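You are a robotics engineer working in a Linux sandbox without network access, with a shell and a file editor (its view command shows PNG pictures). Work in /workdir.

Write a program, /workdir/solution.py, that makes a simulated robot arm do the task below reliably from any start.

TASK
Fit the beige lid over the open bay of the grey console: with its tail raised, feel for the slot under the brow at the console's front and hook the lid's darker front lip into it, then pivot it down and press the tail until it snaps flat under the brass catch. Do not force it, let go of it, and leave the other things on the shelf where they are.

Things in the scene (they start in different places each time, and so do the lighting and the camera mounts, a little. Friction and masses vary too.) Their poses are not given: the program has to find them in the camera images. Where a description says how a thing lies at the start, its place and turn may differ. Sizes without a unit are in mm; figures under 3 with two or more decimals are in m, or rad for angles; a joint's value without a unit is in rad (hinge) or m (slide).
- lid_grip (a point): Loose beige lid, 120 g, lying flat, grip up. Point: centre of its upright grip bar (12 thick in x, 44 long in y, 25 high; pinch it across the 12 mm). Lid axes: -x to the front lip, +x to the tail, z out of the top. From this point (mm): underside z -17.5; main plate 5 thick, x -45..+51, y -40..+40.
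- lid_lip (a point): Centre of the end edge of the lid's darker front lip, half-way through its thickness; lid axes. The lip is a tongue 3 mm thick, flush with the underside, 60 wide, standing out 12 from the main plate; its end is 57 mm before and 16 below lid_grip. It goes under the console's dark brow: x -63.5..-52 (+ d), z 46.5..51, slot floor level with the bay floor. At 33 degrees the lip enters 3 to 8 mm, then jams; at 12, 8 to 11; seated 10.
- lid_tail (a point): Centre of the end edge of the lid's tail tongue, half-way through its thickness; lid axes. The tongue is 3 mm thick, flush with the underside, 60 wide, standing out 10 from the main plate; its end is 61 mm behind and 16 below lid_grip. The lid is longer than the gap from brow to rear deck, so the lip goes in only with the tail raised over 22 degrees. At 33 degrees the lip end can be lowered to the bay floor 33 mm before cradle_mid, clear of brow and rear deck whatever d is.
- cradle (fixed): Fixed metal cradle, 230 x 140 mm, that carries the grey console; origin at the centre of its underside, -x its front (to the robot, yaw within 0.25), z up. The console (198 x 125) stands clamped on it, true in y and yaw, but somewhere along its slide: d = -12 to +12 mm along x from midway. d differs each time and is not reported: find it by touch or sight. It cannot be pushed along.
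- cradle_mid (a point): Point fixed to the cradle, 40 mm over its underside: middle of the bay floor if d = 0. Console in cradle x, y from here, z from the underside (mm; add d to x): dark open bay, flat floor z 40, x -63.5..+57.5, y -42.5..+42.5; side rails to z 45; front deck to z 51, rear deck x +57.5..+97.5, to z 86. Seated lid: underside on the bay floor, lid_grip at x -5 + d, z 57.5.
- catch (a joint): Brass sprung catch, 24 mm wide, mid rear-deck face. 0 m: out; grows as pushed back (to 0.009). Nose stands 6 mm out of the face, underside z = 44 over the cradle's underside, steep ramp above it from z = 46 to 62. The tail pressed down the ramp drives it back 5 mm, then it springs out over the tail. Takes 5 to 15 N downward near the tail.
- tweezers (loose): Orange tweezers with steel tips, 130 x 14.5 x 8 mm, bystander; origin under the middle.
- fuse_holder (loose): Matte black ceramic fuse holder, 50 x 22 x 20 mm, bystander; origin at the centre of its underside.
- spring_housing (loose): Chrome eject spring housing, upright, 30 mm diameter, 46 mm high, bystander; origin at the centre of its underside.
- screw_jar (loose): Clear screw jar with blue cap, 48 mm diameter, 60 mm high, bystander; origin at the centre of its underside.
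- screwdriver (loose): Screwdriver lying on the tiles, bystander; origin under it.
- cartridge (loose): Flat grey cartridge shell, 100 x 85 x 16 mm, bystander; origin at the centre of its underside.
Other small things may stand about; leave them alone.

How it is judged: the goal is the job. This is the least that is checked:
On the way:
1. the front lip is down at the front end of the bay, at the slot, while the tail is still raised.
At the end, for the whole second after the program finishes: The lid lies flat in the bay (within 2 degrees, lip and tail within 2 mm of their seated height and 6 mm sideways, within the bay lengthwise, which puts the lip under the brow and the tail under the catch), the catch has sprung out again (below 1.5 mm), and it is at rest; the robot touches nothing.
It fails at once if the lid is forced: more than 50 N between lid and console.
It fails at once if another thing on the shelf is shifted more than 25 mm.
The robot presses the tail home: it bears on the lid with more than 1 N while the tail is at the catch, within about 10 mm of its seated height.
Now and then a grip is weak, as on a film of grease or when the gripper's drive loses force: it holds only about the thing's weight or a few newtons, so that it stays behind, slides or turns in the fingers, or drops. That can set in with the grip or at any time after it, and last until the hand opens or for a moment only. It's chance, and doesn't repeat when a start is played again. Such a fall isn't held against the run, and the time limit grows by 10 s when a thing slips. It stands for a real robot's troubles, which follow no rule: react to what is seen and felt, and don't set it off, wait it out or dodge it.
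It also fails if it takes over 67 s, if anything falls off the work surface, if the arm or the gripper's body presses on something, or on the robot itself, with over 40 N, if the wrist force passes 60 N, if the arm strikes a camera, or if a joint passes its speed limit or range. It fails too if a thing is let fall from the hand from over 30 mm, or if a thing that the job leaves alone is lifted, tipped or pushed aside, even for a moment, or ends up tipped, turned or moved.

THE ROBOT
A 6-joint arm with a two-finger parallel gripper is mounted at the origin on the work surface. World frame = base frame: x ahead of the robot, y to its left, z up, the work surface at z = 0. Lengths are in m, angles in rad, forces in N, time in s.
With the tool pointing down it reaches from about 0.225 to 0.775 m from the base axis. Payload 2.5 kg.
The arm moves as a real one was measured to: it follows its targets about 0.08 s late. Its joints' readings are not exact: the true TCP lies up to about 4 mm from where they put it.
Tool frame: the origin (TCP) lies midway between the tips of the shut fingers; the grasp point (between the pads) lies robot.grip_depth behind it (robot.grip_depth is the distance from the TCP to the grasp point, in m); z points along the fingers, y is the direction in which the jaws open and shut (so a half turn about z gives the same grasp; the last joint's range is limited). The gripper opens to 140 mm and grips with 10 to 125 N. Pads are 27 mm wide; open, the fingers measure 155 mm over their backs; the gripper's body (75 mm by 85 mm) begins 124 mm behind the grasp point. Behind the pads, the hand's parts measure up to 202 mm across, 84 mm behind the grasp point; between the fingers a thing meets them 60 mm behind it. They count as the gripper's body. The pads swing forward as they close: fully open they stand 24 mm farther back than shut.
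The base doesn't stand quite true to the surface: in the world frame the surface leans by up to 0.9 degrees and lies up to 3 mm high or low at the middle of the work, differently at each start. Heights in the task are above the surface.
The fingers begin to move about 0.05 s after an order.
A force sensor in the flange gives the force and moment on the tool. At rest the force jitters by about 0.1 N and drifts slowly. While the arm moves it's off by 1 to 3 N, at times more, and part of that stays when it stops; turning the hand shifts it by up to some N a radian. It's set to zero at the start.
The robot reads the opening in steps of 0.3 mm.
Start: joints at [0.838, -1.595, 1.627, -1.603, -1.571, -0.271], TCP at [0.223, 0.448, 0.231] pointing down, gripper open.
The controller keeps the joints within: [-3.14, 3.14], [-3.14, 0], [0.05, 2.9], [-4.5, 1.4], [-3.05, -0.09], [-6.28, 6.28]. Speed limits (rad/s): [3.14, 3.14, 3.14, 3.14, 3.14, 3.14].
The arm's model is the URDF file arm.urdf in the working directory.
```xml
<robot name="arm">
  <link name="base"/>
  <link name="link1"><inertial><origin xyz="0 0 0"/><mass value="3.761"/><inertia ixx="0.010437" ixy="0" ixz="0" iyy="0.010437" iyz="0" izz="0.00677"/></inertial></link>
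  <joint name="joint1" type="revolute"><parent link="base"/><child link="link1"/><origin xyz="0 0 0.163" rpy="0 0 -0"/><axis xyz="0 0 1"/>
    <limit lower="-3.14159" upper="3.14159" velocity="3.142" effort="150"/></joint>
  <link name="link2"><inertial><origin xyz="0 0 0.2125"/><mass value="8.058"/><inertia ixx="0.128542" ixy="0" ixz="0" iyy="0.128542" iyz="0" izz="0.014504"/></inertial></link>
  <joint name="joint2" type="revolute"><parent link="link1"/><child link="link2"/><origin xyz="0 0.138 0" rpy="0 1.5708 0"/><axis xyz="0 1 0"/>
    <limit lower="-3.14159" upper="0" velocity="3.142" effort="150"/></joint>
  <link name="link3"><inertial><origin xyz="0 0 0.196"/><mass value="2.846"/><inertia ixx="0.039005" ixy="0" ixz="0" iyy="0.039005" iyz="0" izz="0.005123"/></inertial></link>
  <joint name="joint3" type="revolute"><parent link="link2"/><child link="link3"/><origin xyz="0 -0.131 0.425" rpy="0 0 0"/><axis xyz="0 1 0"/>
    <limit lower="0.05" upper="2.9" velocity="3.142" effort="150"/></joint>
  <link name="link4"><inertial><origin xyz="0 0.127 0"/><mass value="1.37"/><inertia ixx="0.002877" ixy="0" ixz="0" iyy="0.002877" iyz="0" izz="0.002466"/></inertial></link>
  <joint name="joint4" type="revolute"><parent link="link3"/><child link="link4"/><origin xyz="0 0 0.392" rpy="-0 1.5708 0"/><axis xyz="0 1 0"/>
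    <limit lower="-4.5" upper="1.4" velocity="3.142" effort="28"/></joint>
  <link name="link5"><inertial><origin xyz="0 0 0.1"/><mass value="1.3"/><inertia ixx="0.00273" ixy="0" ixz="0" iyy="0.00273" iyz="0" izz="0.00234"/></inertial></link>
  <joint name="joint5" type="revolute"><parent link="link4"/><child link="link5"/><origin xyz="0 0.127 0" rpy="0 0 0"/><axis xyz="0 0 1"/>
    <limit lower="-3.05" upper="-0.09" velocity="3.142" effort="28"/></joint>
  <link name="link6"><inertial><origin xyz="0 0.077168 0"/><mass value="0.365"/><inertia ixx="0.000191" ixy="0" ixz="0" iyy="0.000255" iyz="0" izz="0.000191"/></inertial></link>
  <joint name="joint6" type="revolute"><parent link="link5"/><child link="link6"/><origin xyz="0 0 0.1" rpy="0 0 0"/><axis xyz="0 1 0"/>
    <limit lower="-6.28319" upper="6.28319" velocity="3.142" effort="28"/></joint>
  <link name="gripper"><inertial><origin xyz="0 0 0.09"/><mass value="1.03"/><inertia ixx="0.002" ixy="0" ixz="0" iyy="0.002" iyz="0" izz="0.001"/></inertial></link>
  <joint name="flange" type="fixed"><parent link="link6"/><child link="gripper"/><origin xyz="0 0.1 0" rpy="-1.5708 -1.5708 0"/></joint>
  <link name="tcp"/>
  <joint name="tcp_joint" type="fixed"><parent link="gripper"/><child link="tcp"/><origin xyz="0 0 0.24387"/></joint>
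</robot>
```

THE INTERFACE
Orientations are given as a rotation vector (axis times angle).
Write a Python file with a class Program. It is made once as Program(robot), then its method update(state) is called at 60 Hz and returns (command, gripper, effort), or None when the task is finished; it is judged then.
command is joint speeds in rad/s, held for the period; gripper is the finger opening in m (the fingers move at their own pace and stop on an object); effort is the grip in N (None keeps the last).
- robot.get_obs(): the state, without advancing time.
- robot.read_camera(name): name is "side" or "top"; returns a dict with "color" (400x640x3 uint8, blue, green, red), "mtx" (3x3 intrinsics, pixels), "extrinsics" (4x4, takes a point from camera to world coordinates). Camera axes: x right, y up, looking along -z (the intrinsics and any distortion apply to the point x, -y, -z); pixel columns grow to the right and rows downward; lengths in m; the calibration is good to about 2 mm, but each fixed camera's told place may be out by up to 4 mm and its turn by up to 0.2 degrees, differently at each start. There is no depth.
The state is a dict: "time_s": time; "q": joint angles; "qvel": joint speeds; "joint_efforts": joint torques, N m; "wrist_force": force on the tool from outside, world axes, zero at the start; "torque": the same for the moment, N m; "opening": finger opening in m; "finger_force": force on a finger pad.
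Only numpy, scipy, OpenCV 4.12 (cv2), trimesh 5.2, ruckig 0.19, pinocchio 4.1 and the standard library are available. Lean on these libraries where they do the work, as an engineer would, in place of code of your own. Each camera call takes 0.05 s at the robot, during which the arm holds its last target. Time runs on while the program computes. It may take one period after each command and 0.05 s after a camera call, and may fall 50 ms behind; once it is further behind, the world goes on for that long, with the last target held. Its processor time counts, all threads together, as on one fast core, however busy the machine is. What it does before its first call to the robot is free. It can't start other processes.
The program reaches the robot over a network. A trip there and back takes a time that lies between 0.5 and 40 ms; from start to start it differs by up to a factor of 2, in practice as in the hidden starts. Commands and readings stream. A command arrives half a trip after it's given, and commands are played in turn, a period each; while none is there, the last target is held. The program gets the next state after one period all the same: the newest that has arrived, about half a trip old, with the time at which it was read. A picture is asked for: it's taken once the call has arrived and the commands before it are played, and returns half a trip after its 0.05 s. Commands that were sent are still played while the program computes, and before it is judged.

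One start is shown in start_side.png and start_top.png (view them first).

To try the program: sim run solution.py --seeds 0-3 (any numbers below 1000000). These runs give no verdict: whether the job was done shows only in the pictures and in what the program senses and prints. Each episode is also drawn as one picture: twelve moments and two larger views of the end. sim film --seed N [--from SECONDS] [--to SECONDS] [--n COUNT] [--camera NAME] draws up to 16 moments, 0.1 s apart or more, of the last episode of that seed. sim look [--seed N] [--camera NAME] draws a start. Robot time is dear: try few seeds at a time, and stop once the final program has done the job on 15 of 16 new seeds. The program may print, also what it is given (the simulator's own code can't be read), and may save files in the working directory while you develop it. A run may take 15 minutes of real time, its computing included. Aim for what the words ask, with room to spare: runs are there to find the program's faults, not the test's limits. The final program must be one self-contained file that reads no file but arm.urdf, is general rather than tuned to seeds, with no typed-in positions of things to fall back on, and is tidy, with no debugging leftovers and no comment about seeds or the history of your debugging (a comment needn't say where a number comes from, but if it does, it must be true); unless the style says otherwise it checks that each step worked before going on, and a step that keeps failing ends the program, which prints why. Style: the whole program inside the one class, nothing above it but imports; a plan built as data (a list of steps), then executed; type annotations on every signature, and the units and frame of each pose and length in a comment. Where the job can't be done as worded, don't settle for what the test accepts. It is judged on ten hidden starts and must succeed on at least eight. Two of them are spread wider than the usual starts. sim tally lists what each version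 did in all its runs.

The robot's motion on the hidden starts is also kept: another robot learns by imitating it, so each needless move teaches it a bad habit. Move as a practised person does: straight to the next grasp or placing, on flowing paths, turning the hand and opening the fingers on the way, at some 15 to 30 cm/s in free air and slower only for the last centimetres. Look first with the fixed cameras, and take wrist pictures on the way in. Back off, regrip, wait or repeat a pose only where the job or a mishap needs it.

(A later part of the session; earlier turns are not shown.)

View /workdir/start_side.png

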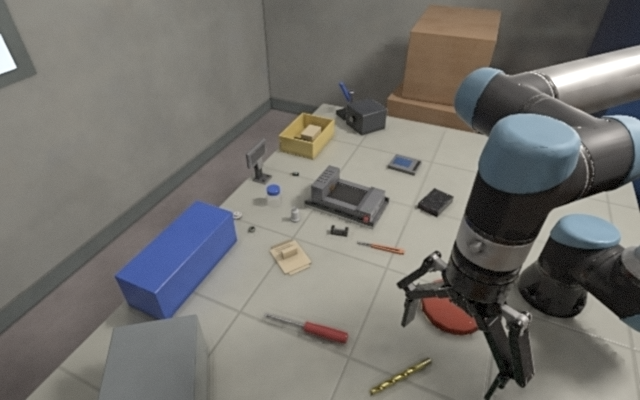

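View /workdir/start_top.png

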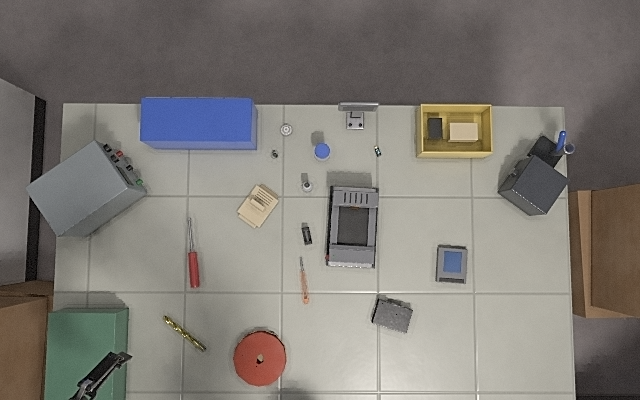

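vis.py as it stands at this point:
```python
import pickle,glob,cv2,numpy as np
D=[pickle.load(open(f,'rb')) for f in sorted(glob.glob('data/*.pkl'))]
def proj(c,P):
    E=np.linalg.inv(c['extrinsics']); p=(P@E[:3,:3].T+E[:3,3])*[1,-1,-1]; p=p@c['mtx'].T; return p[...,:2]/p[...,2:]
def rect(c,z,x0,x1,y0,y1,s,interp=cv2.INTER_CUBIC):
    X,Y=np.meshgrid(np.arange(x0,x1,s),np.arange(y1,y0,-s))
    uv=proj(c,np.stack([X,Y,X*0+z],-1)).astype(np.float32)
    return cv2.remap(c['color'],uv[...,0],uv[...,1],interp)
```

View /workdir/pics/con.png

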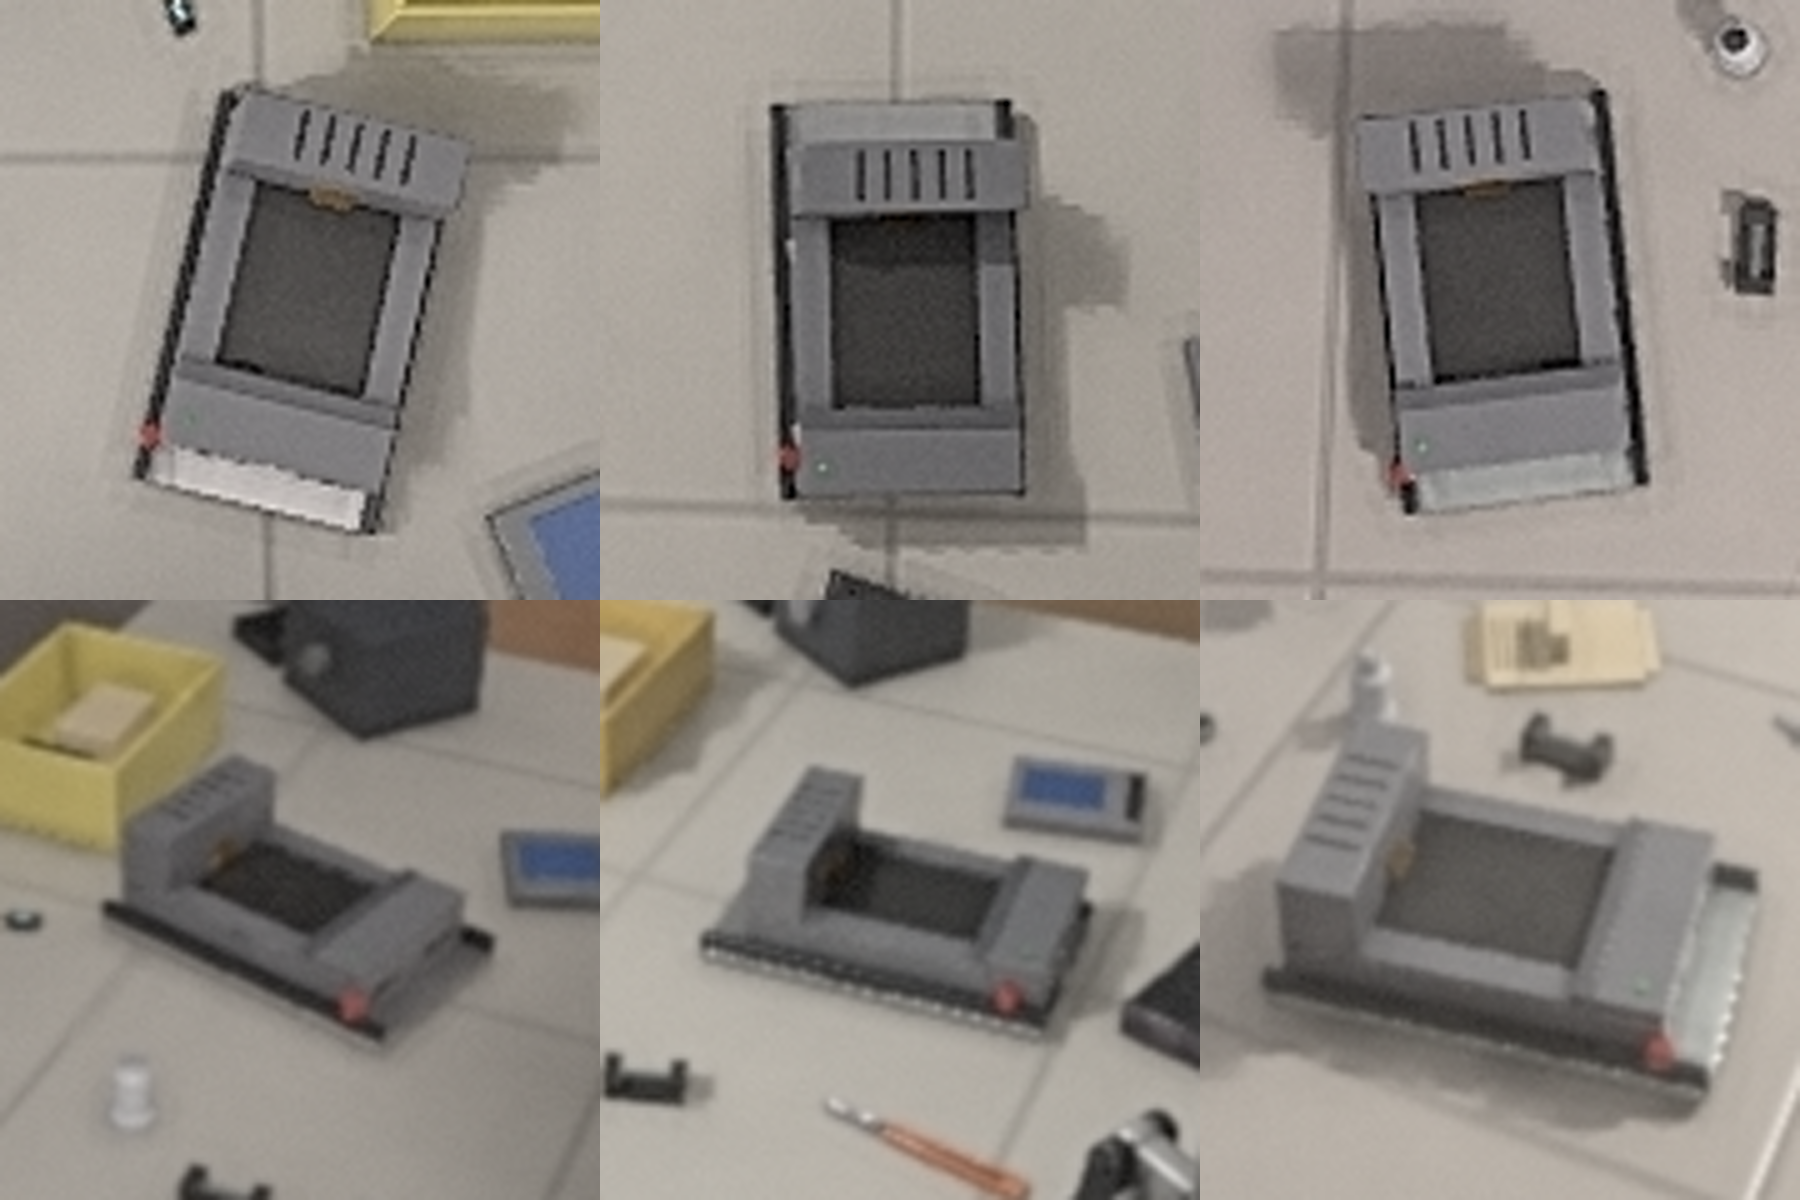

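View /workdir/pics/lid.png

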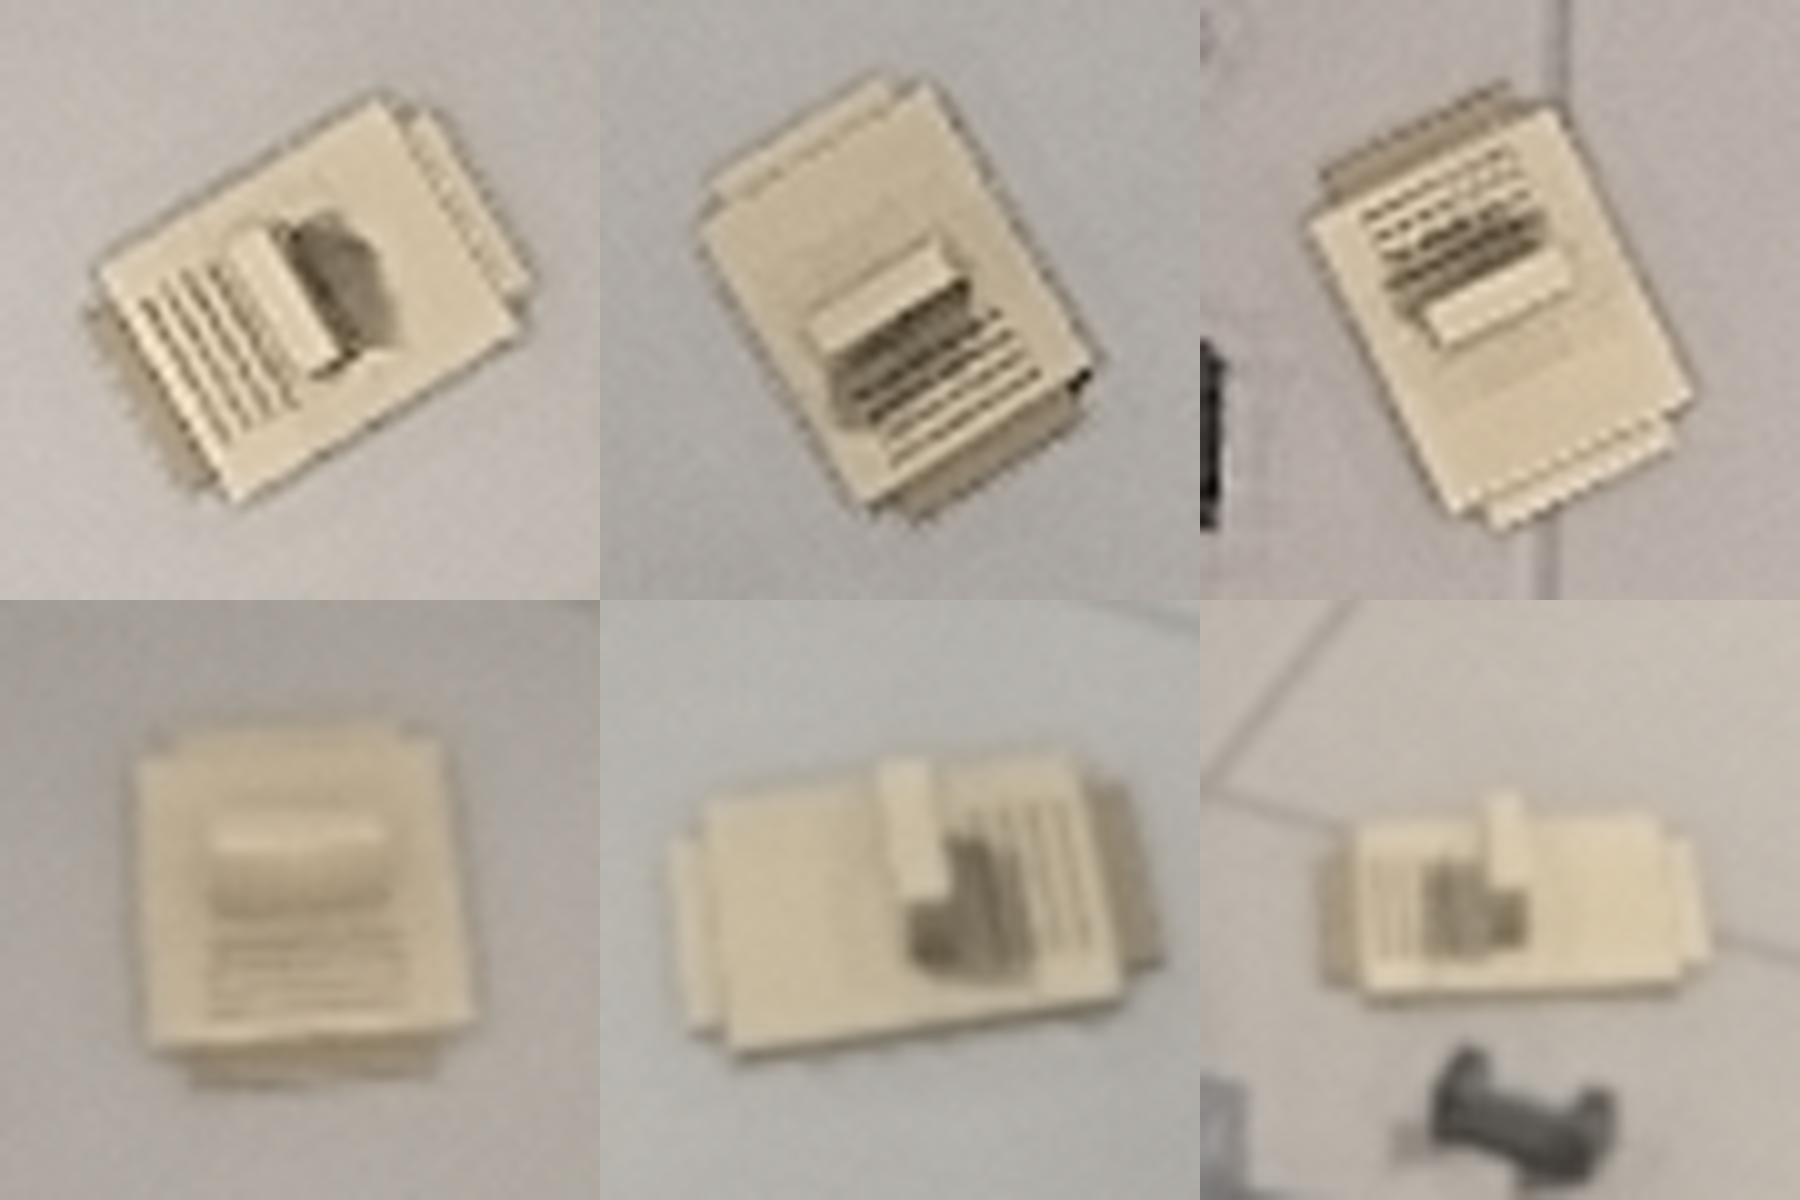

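```bash
cd /workdir; cat > v3.py <<'E'
from vis import *
out=[]
for i in (0,1,7,8,10,11):
  row=[]
  for n in('top','side'):
    im=D[i][n]['color'].astype(np.float32)
    P=np.array([[x,y,0] for x in np.arange(.4,.75,.02) for y in np.arange(-.35,.35,.02)])
    uv=proj(D[i][n],P).astype(int); px=im[uv[:,1],uv[:,0]]; w=np.median(px,0)
    m=im/w; s=(m[...,2]+m[...,1])/2-m[...,0]
    print(i,n,w)
    row.append(np.clip(s*500+60,0,255)[90:330,140:500])
  out.append(np.hstack(row))
cv2.imwrite('pics/s.png',cv2.resize(np.vstack([np.hstack(out[i:i+2]) for i in(0,2,4)]),None,fx=1.35,fy=1.35))
r=[]
for i in (0,3,8):
  r.append(rect(D[i]['top'],.045,.4,.8,-.33,.33,.0008))
cv2.imwrite('pics/r.png',np.hstack(r))
for i,(u,v) in [(0,(243,217)),(6,(230,222)),(8,(330,222))]: print(D[i]['top']['color'][v,u])
E
python3 v3.py
```

View /workdir/pics/s.png

```text
0 top [161. 170. 176.]
0 side [144. 153. 158.]
1 top [149. 156. 163.]
1 side [104. 110. 114.]
7 top [155. 164. 168.]
7 side [121. 129. 132.]
8 top [164. 171. 181.]
8 side [170. 181. 189.]
10 top [172. 179. 185.]
10 side [180. 186. 192.]
11 top [137. 148. 152.]
11 side [142. 153. 156.]
[165 193 210]
[150 176 192]
[161 189 208]
[ WARN:0@0.179] global loadsave.cpp:1063 imwrite_ Unsupported depth image for selected encoder is fallbacked to CV_8U.
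```

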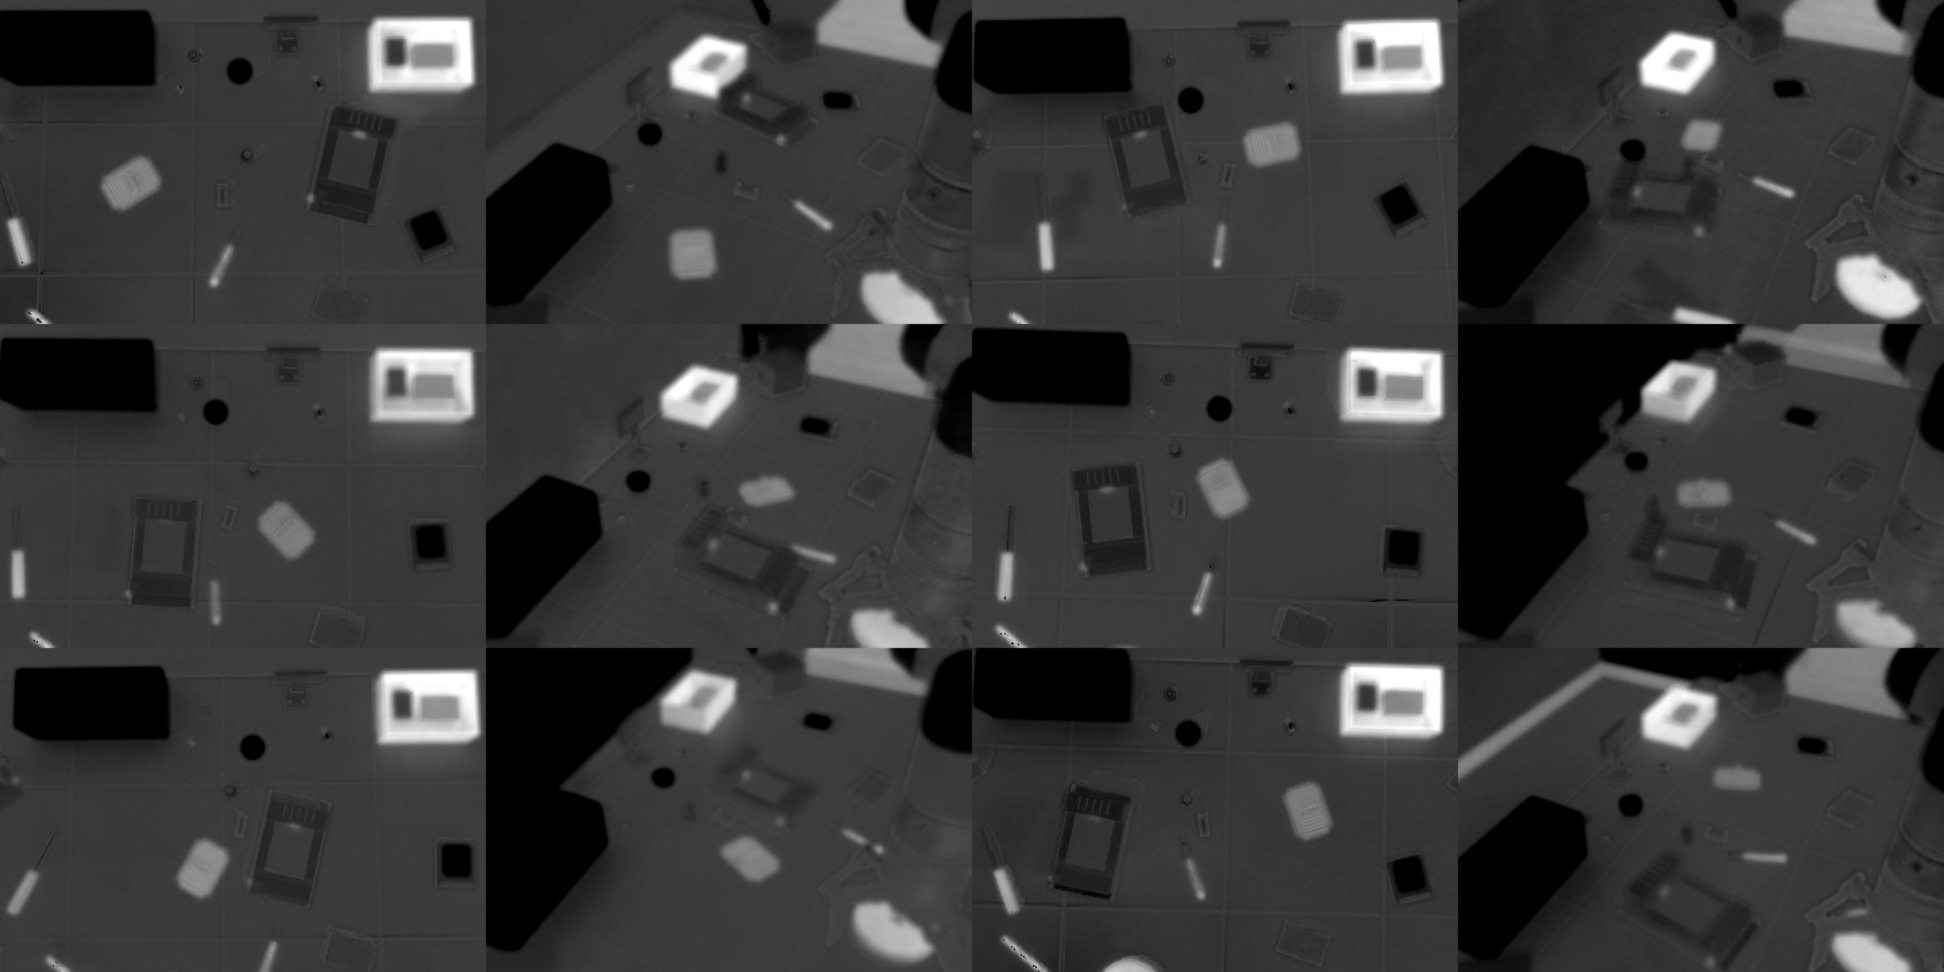

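```bash
cd /workdir; cat > per.py <<'E'
import cv2
import numpy as np
from scipy.spatial.transform import Rotation


class Program:
    # Solids as (x0, x1, y0, y1, z0, z1) in m. Console frame: origin in the middle of the bay floor
    # (cradle_mid moved by d), x to the rear deck, z up. Lid frame: origin at lid_grip, x to the tail.
    CONSOLE_BOXES = np.array([[-100.5, -52, -62.5, 62.5, -30, 11], [57.5, 97.5, -62.5, 62.5, -30, 46],
                              [-52, 57.5, 42.5, 62.5, -30, 5], [-52, 57.5, -62.5, -42.5, -30, 5]]) / 1000
    BAR_BOX = np.array([[-6, 6, -22, 22, -12.5, 12.5]]) / 1000
    # Rough envelope of the nearly shut hand in the lid frame, m.
    HAND_BOXES = np.array([[-24, 24, -20, 20, -12, 55], [-50, 50, -24, 24, 45, 85], [-70, 70, -26, 26, 75, 140],
                           [-50, 50, -50, 50, 125, 400]]) / 1000
    FLOOR_HEIGHT = 0.040  # m, bay floor over the work surface
    GRIP_HEIGHT = 0.0175  # m, lid_grip over the lid's underside
    SEARCH_AREA = (0.25, 0.90, -0.55, 0.55)  # m, world x0, x1, y0, y1

    @staticmethod
    def _pose(position: np.ndarray, rotvec: np.ndarray) -> np.ndarray:
        pose = np.eye(4)
        pose[:3, :3] = cv2.Rodrigues(np.asarray(rotvec, float))[0]
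        pose[:3, 3] = position
        return pose

    @staticmethod
    def _apply(pose: np.ndarray, points: np.ndarray) -> np.ndarray:
        return np.asarray(points) @ pose[:3, :3].T + pose[:3, 3]

    def _view(self, shot: dict) -> dict:
        matrix = shot["mtx"] @ np.diag([1.0, -1.0, -1.0]) @ np.linalg.inv(shot["extrinsics"])[:3]
        view = {"matrix": matrix, "eye": shot["extrinsics"][:3, 3], "shift": np.zeros(2)}
        image = shot["color"].astype(np.float32)
        tiles = self._plan_view(view, image, 0.0, 0.02).reshape(-1, 3)
        tiles = tiles[tiles.sum(axis=1) >= np.median(tiles.sum(axis=1))]
        blue, green, red = cv2.split(image / np.median(tiles, axis=0))
        view["light"] = 0.114 * blue + 0.587 * green + 0.299 * red
        view["yellow"] = (red + green) / 2 - blue
        view["red"] = red - green
        return view

    @staticmethod
    def _project(view: dict, points: np.ndarray) -> np.ndarray:
        rays = points @ view["matrix"][:, :3].T + view["matrix"][:, 3]
        return rays[..., :2] / rays[..., 2:] + view["shift"]

    @staticmethod
    def _sample(image: np.ndarray, pixels: np.ndarray) -> np.ndarray:
        return cv2.remap(image, pixels.astype(np.float32), None, cv2.INTER_LINEAR, borderMode=cv2.BORDER_REPLICATE)

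    def _plan_view(self, view: dict, image: np.ndarray, height: float, cell: float) -> np.ndarray:
        x0, x1, y0, y1 = self.SEARCH_AREA
        x, y = np.meshgrid(np.arange(x0, x1, cell), np.arange(y0, y1, cell))
        return self._sample(image, self._project(view, np.dstack([x, y, np.full_like(x, height)])))

    @staticmethod
    def _hidden(points: np.ndarray, eye: np.ndarray, boxes: np.ndarray) -> np.ndarray:
        rays = eye - points
        rays = rays / np.linalg.norm(rays, axis=1, keepdims=True) + 1e-9
        ends = (boxes.reshape(-1, 1, 3, 2) - points[None, :, :, None]) / rays[None, :, :, None]
        return (ends.max(axis=3).min(axis=2) > np.maximum(ends.min(axis=3).max(axis=2), 0.0) + 0.001).any(axis=0)

    def _edge_points(self, edges: list, eye: np.ndarray, boxes: np.ndarray) -> np.ndarray:
        rows = []
        for start, end, bright in edges:
            start, end = np.array(start) / 1000, np.array(end) / 1000
            length = np.linalg.norm(end - start)
            points = np.linspace(start, end, max(2, int(length / 0.004)))
            rows.append(np.stack([points, points + 0.001 * (end - start) / length, points + 0.001 * np.array(bright)], 1))
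        rows = np.concatenate(rows)
        return rows[~self._hidden(rows[:, 0], eye, boxes)]

    def _console_edges(self, eye: np.ndarray) -> np.ndarray:
        edges = [((-52, -38, 11), (-52, 38, 11), (-1, 0, 0))]
        for side in (-1, 1):
            z = 2.5 if side * eye[1] < 0.0425 else 5
            edges.append(((-46, side * 42.5, z), (50, side * 42.5, z), (0, side, 0)))
            z = 0 if eye[0] < 0.0575 else 46
            edges.append(((57.5, side * 17, z), (57.5, side * 38, z), (1, 0, 1 if z == 0 else 0)))
            if side * eye[1] < -0.4:
                for x0, x1, z in ((-96, -56, 11), (-40, 50, 5), (61, 94, 46)):
                    edges.append(((x0, side * 62.5, z), (x1, side * 62.5, z), (0, side, 0)))
        return self._edge_points(edges, eye, self.CONSOLE_BOXES)

    def _lid_edges(self, eye: np.ndarray, boxes: np.ndarray) -> np.ndarray:
        edges = []
        for side in (-1, 1):
            z = -16.5 if side * eye[1] > 0.04 else -12.5
            edges.append(((-39, side * 40, z), (45, side * 40, z), (0, -side, 0)))
            x = 61 if side > 0 else -57
            z = -17 if side * eye[0] > 0.06 else -14.5
            edges.append(((x, -24, z), (x, 24, z), (-side, 0, 0)))
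        return self._edge_points(edges, eye, boxes)

    def _match_edges(self, view: dict, channel: str, points: np.ndarray, reach: float, contrast: float) -> tuple:
        pixels = self._project(view, points)
        normals = (pixels[:, 1] - pixels[:, 0])[:, ::-1] * [1, -1]
        normals /= np.linalg.norm(normals, axis=1, keepdims=True)
        normals *= np.sign(np.sum(normals * (pixels[:, 2] - pixels[:, 0]), axis=1))[:, None]
        steps = np.arange(-reach - 1, reach + 1.01, 0.25)
        profile = self._sample(view[channel], pixels[:, None, 0] + steps[None, :, None] * normals[:, None])
        slope = cv2.GaussianBlur(np.gradient(profile, 0.25, axis=1), (9, 1), 2.0)
        peak = slope[:, 4:-4].argmax(axis=1) + 4
        before, top, after = (slope[np.arange(len(peak)), peak + k] for k in (-1, 0, 1))
        found = (top > contrast) & (top >= before) & (top >= after)
        offset = steps[peak] + 0.125 * (before - after) / np.minimum(before - 2 * top + after, -1e-9)
        return points[found, 0], normals[found], (pixels[:, 0] + offset[:, None] * normals)[found]

    def _fit(self, views: list, channel: str, contrast: float, edges: list, guess: np.ndarray, spread: list, slack: float,
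             reaches: tuple = (4, 2.5, 1.5)) -> tuple:
        sigma = np.array(list(spread) + [slack] * 2 * len(views))
        params = np.zeros(len(sigma))
        for reach in reaches:
            pose = guess @ self._pose(params[:3], params[3:6])
            shifts = params[6:].reshape(-1, 2)
            matches = [self._match_edges({**view, "shift": view["shift"] + shift}, channel, self._apply(pose, points), reach, contrast)
                       for view, points, shift in zip(views, edges, shifts)]
            local = [self._apply(np.linalg.inv(pose), match[0]) for match in matches]

            def misses(p: np.ndarray) -> np.ndarray:
                trial = guess @ self._pose(p[:3], p[3:6])
                return np.concatenate([np.sum((self._project(view, self._apply(trial, points)) + shift - match[2]) * match[1], axis=1)
                                       for view, points, match, shift in zip(views, local, matches, p[6:].reshape(-1, 2))])

            miss = misses(params)
            jacobian = np.column_stack([(misses(params + 1e-3 * step) - miss) / 1e-3 for step in np.diag(sigma)])
            start = params / sigma
            scaled = start
            for _ in range(6):
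                residual = miss + jacobian @ (scaled - start)
                weights = 1 / (1 + (residual / (0.3 * reach)) ** 2)
                weighted = jacobian.T * weights
                scaled = np.linalg.solve(weighted @ jacobian + np.eye(len(sigma)), weighted @ (jacobian @ start - miss))
            params = scaled * sigma
        res=misses(params)
        self.dbg=(matches,res)
        score = np.sum(np.abs(res) < 0.6) / sum(len(points) for points in edges)
        return guess @ self._pose(params[:3], params[3:6]), params[6:].reshape(-1, 2), score

    def _eye_in(self, view: dict, pose: np.ndarray) -> np.ndarray:
        return self._apply(np.linalg.inv(pose), view["eye"])

    def _find_console(self, views: list) -> tuple:
        cell = 0.004
        plan = self._plan_view(views[0], np.minimum(views[0]["light"], 0.9), self.FLOOR_HEIGHT + 0.005, cell)
        u, v = np.meshgrid(np.arange(-30, 31) * cell, np.arange(-24, 25) * cell)
        best = (-1.0, None)
        for yaw in np.arange(-0.45, 0.46, 0.075):
            x, y = np.cos(yaw) * u + np.sin(yaw) * v, np.cos(yaw) * v - np.sin(yaw) * u
            template = np.full(u.shape, 0.9, np.float32)
            template[(np.abs(x) < 0.105) & (np.abs(y) < 0.066)] = 0.62
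            template[(np.abs(x - 0.003) < 0.055) & (np.abs(y) < 0.0425)] = 0.3
            _, score, _, corner = cv2.minMaxLoc(cv2.matchTemplate(plan, template, cv2.TM_CCOEFF_NORMED))
            if score > best[0]:
                centre = np.array(self.SEARCH_AREA[::2]) + (np.array(corner) + [30, 24]) * cell
                best = (score, self._pose([*centre, self.FLOOR_HEIGHT], [0, 0, yaw]))
        self.coarse=best[0]
        guess = best[1]
        edges = [self._console_edges(self._eye_in(view, guess)) for view in views]
        guess, _, _ = self._fit(views[:1], "light", 0.03, edges[:1], guess, [0.02, 0.02, 1e-4, 1e-4, 1e-4, 0.2], 1e-3, (4, 2))
        return self._fit(views, "light", 0.03, edges, guess, [0.02, 0.02, 0.003, 0.003, 0.003, 0.2], 1.2)
E
cat > t1.py <<'E'
from vis import *
from per import *
import time
p=Program(); T=[]; A={z:[] for z in (.005,.046)}
def over(c,view,pose,edges,m,k=4,r=55):
    ctr=p._project(view,pose[:3,3]).astype(int); o=ctr-r
    im=cv2.resize(c['color'][o[1]:o[1]+2*r,o[0]:o[0]+2*r],None,fx=k,fy=k,interpolation=cv2.INTER_CUBIC)
    for q in p._project(view,p._apply(pose,edges[:,0])): cv2.circle(im,tuple(((q-o+.5)*k-.5).round().astype(int)),1,(0,0,255),-1)
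    for q in m: cv2.circle(im,tuple(((q-o+.5)*k-.5).round().astype(int)),1,(0,255,0),-1)
    return im
if __name__=='__main__':
 for i,d in enumerate(D):
    t=time.process_time(); vs=[p._view(d[n]) for n in('top','side')]; t1=time.process_time()
    C,sh,sc=p._find_console(vs); t2=time.process_time()
    print(i,C[:3,3].round(4),Rotation.from_matrix(C[:3,:3]).as_rotvec().round(3),sh.round(1).ravel(),round(p.coarse,2),round(sc,2),'%.3f %.3f'%(t1-t,t2-t1))
    for v,s in zip(vs,sh): v['shift']=s
    T.append(np.vstack([over(d[n],v,C,p._console_edges(p._eye_in(v,C)),m[2]) for n,v,m in zip(('top','side'),vs,p.dbg[0])]))
    for z in A:
        X,Y=np.meshgrid(np.arange(-.125,.125,.00025),np.arange(-.08,.08,.00025))
        A[z].append(p._sample(vs[0]['light'],p._project(vs[0],p._apply(C,np.dstack([X,Y,X*0+z])))))
 cv2.imwrite('pics/o.png',np.vstack([np.hstack(T[:4]),np.hstack(T[4:8])]))
 cv2.imwrite('pics/avg.png',np.hstack([np.clip(np.mean(A[z],0)*255,0,255).astype(np.uint8) for z in A]))
 a=np.mean(A[.046],0); pr=a[:,int((.125+.07)/.00025):int((.125+.085)/.00025)].mean(1)
 print([round(-80+k*.25,2) for k in range(1,len(pr)-1) if pr[k]<pr[k-1] and pr[k]<pr[k+1] and pr[k]<.55])
E
python3 t1.py
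```

View /workdir/pics/o.png

View /workdir/pics/avg.png

```text
0 [ 0.6377 -0.2513  0.0395] [ 0.001  0.    -0.242] [-0.2 -0.4  0.4  1. ] 0.69 0.94 0.052 0.055
1 [0.6426 0.1356 0.0412] [0.001 0.001 0.225] [-0.7  0.7 -0.3 -0.6] 0.73 0.81 0.023 0.060
2 [ 0.5874 -0.2784  0.0382] [ 0.001  0.    -0.208] [ 0.1  0.4 -0.6  1. ] 0.78 0.84 0.017 0.034
3 [ 0.5272 -0.2203  0.039 ] [ 0.001 -0.     0.031] [-0.  -0.2  0.1  0.8] 0.74 0.94 0.014 0.040
4 [ 0.4925 -0.4145  0.0401] [-0.   -0.    0.05] [-0.3 -1.2  1.5  0. ] 0.74 0.24 0.014 0.045
5 [ 0.5383 -0.3652  0.0391] [-0.    -0.     0.057] [ 0.3 -0.9  0.9  1.1] 0.76 0.48 0.017 0.042
6 [ 0.4889 -0.4379  0.0381] [-0.   -0.   -0.27] [ 0.7 -0.2 -0.1  1.8] 0.77 0.28 0.015 0.043
7 [0.5123 0.1432 0.0412] [ 0.     0.001 -0.057] [-0.4  0.5 -0.3 -0.3] 0.77 0.88 0.021 0.036
8 [0.5635 0.1881 0.0404] [0.    0.    0.146] [-0.4 -0.2  0.3  0. ] 0.66 0.85 0.017 0.053
9 [ 0.5274 -0.3944  0.04  ] [-0.    -0.     0.368] [ 0.2  0.8 -1.1 -0. ] 0.71 0.12 0.018 0.050
10 [ 0.5173 -0.4434  0.0382] [-0.001  0.    -0.047] [ 0.7 -0.2 -0.   1.8] 0.75 0.36 0.016 0.051
11 [ 0.4815 -0.4338  0.037 ] [-0.    -0.     0.255] [ 0.9 -0.1 -0.5  2.3] 0.73 0.36 0.020 0.055
12 [0.6202 0.218  0.0403] [ 0.     0.    -0.157] [-0.4  0.2 -0.1 -0. ] 0.69 0.76 0.022 0.053
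13 [ 0.4934 -0.4167  0.0396] [ 0.    -0.    -0.284] [ 0. -0.  0.  0.] 0.77 0.28 0.016 0.042
14 [ 0.5121 -0.4244  0.0388] [-0.     0.    -0.109] [ 0.4  0.1 -0.3  1.2] 0.72 0.26 0.016 0.039
15 [ 0.4775 -0.4089  0.0391] [-0.     0.    -0.369] [ 0.6  0.7 -1.2  1. ] 0.74 0.38 0.014 0.037
16 [ 0.6503 -0.1442  0.0428] [-0.     0.    -0.075] [-0.7  0.6 -0.3 -1.8] 0.62 0.44 0.013 0.032
17 [ 0.5349 -0.2528  0.0409] [ 0.001  0.    -0.065] [-0.7  0.8 -0.5 -0.8] 0.7 0.83 0.012 0.033
18 [0.5857 0.2533 0.039 ] [ 0.001 -0.    -0.213] [-0.1 -0.1  0.   0.6] 0.75 0.97 0.015 0.044
19 [ 0.6016 -0.1602  0.0392] [ 0.001 -0.    -0.221] [-0.1 -0.  -0.   0.7] 0.72 0.75 0.014 0.040
20 [ 0.4902 -0.4488  0.0368] [ 0.    -0.     0.291] [ 1.2  0.5 -1.2  2.6] 0.75 0.4 0.020 0.056
21 [ 0.5348 -0.4374  0.0381] [ 0.    -0.    -0.217] [ 0.9  1.1 -1.8  1.5] 0.71 0.3 0.016 0.055
22 [ 0.5044 -0.4134  0.0385] [-0.     0.    -0.025] [ 0.7 -0.2 -0.2  2. ] 0.77 0.36 0.027 0.057
23 [0.534  0.1625 0.0405] [ 0.    -0.    -0.192] [-0.  -0.2  0.1  0.2] 0.75 0.8 0.017 0.050
[]
```

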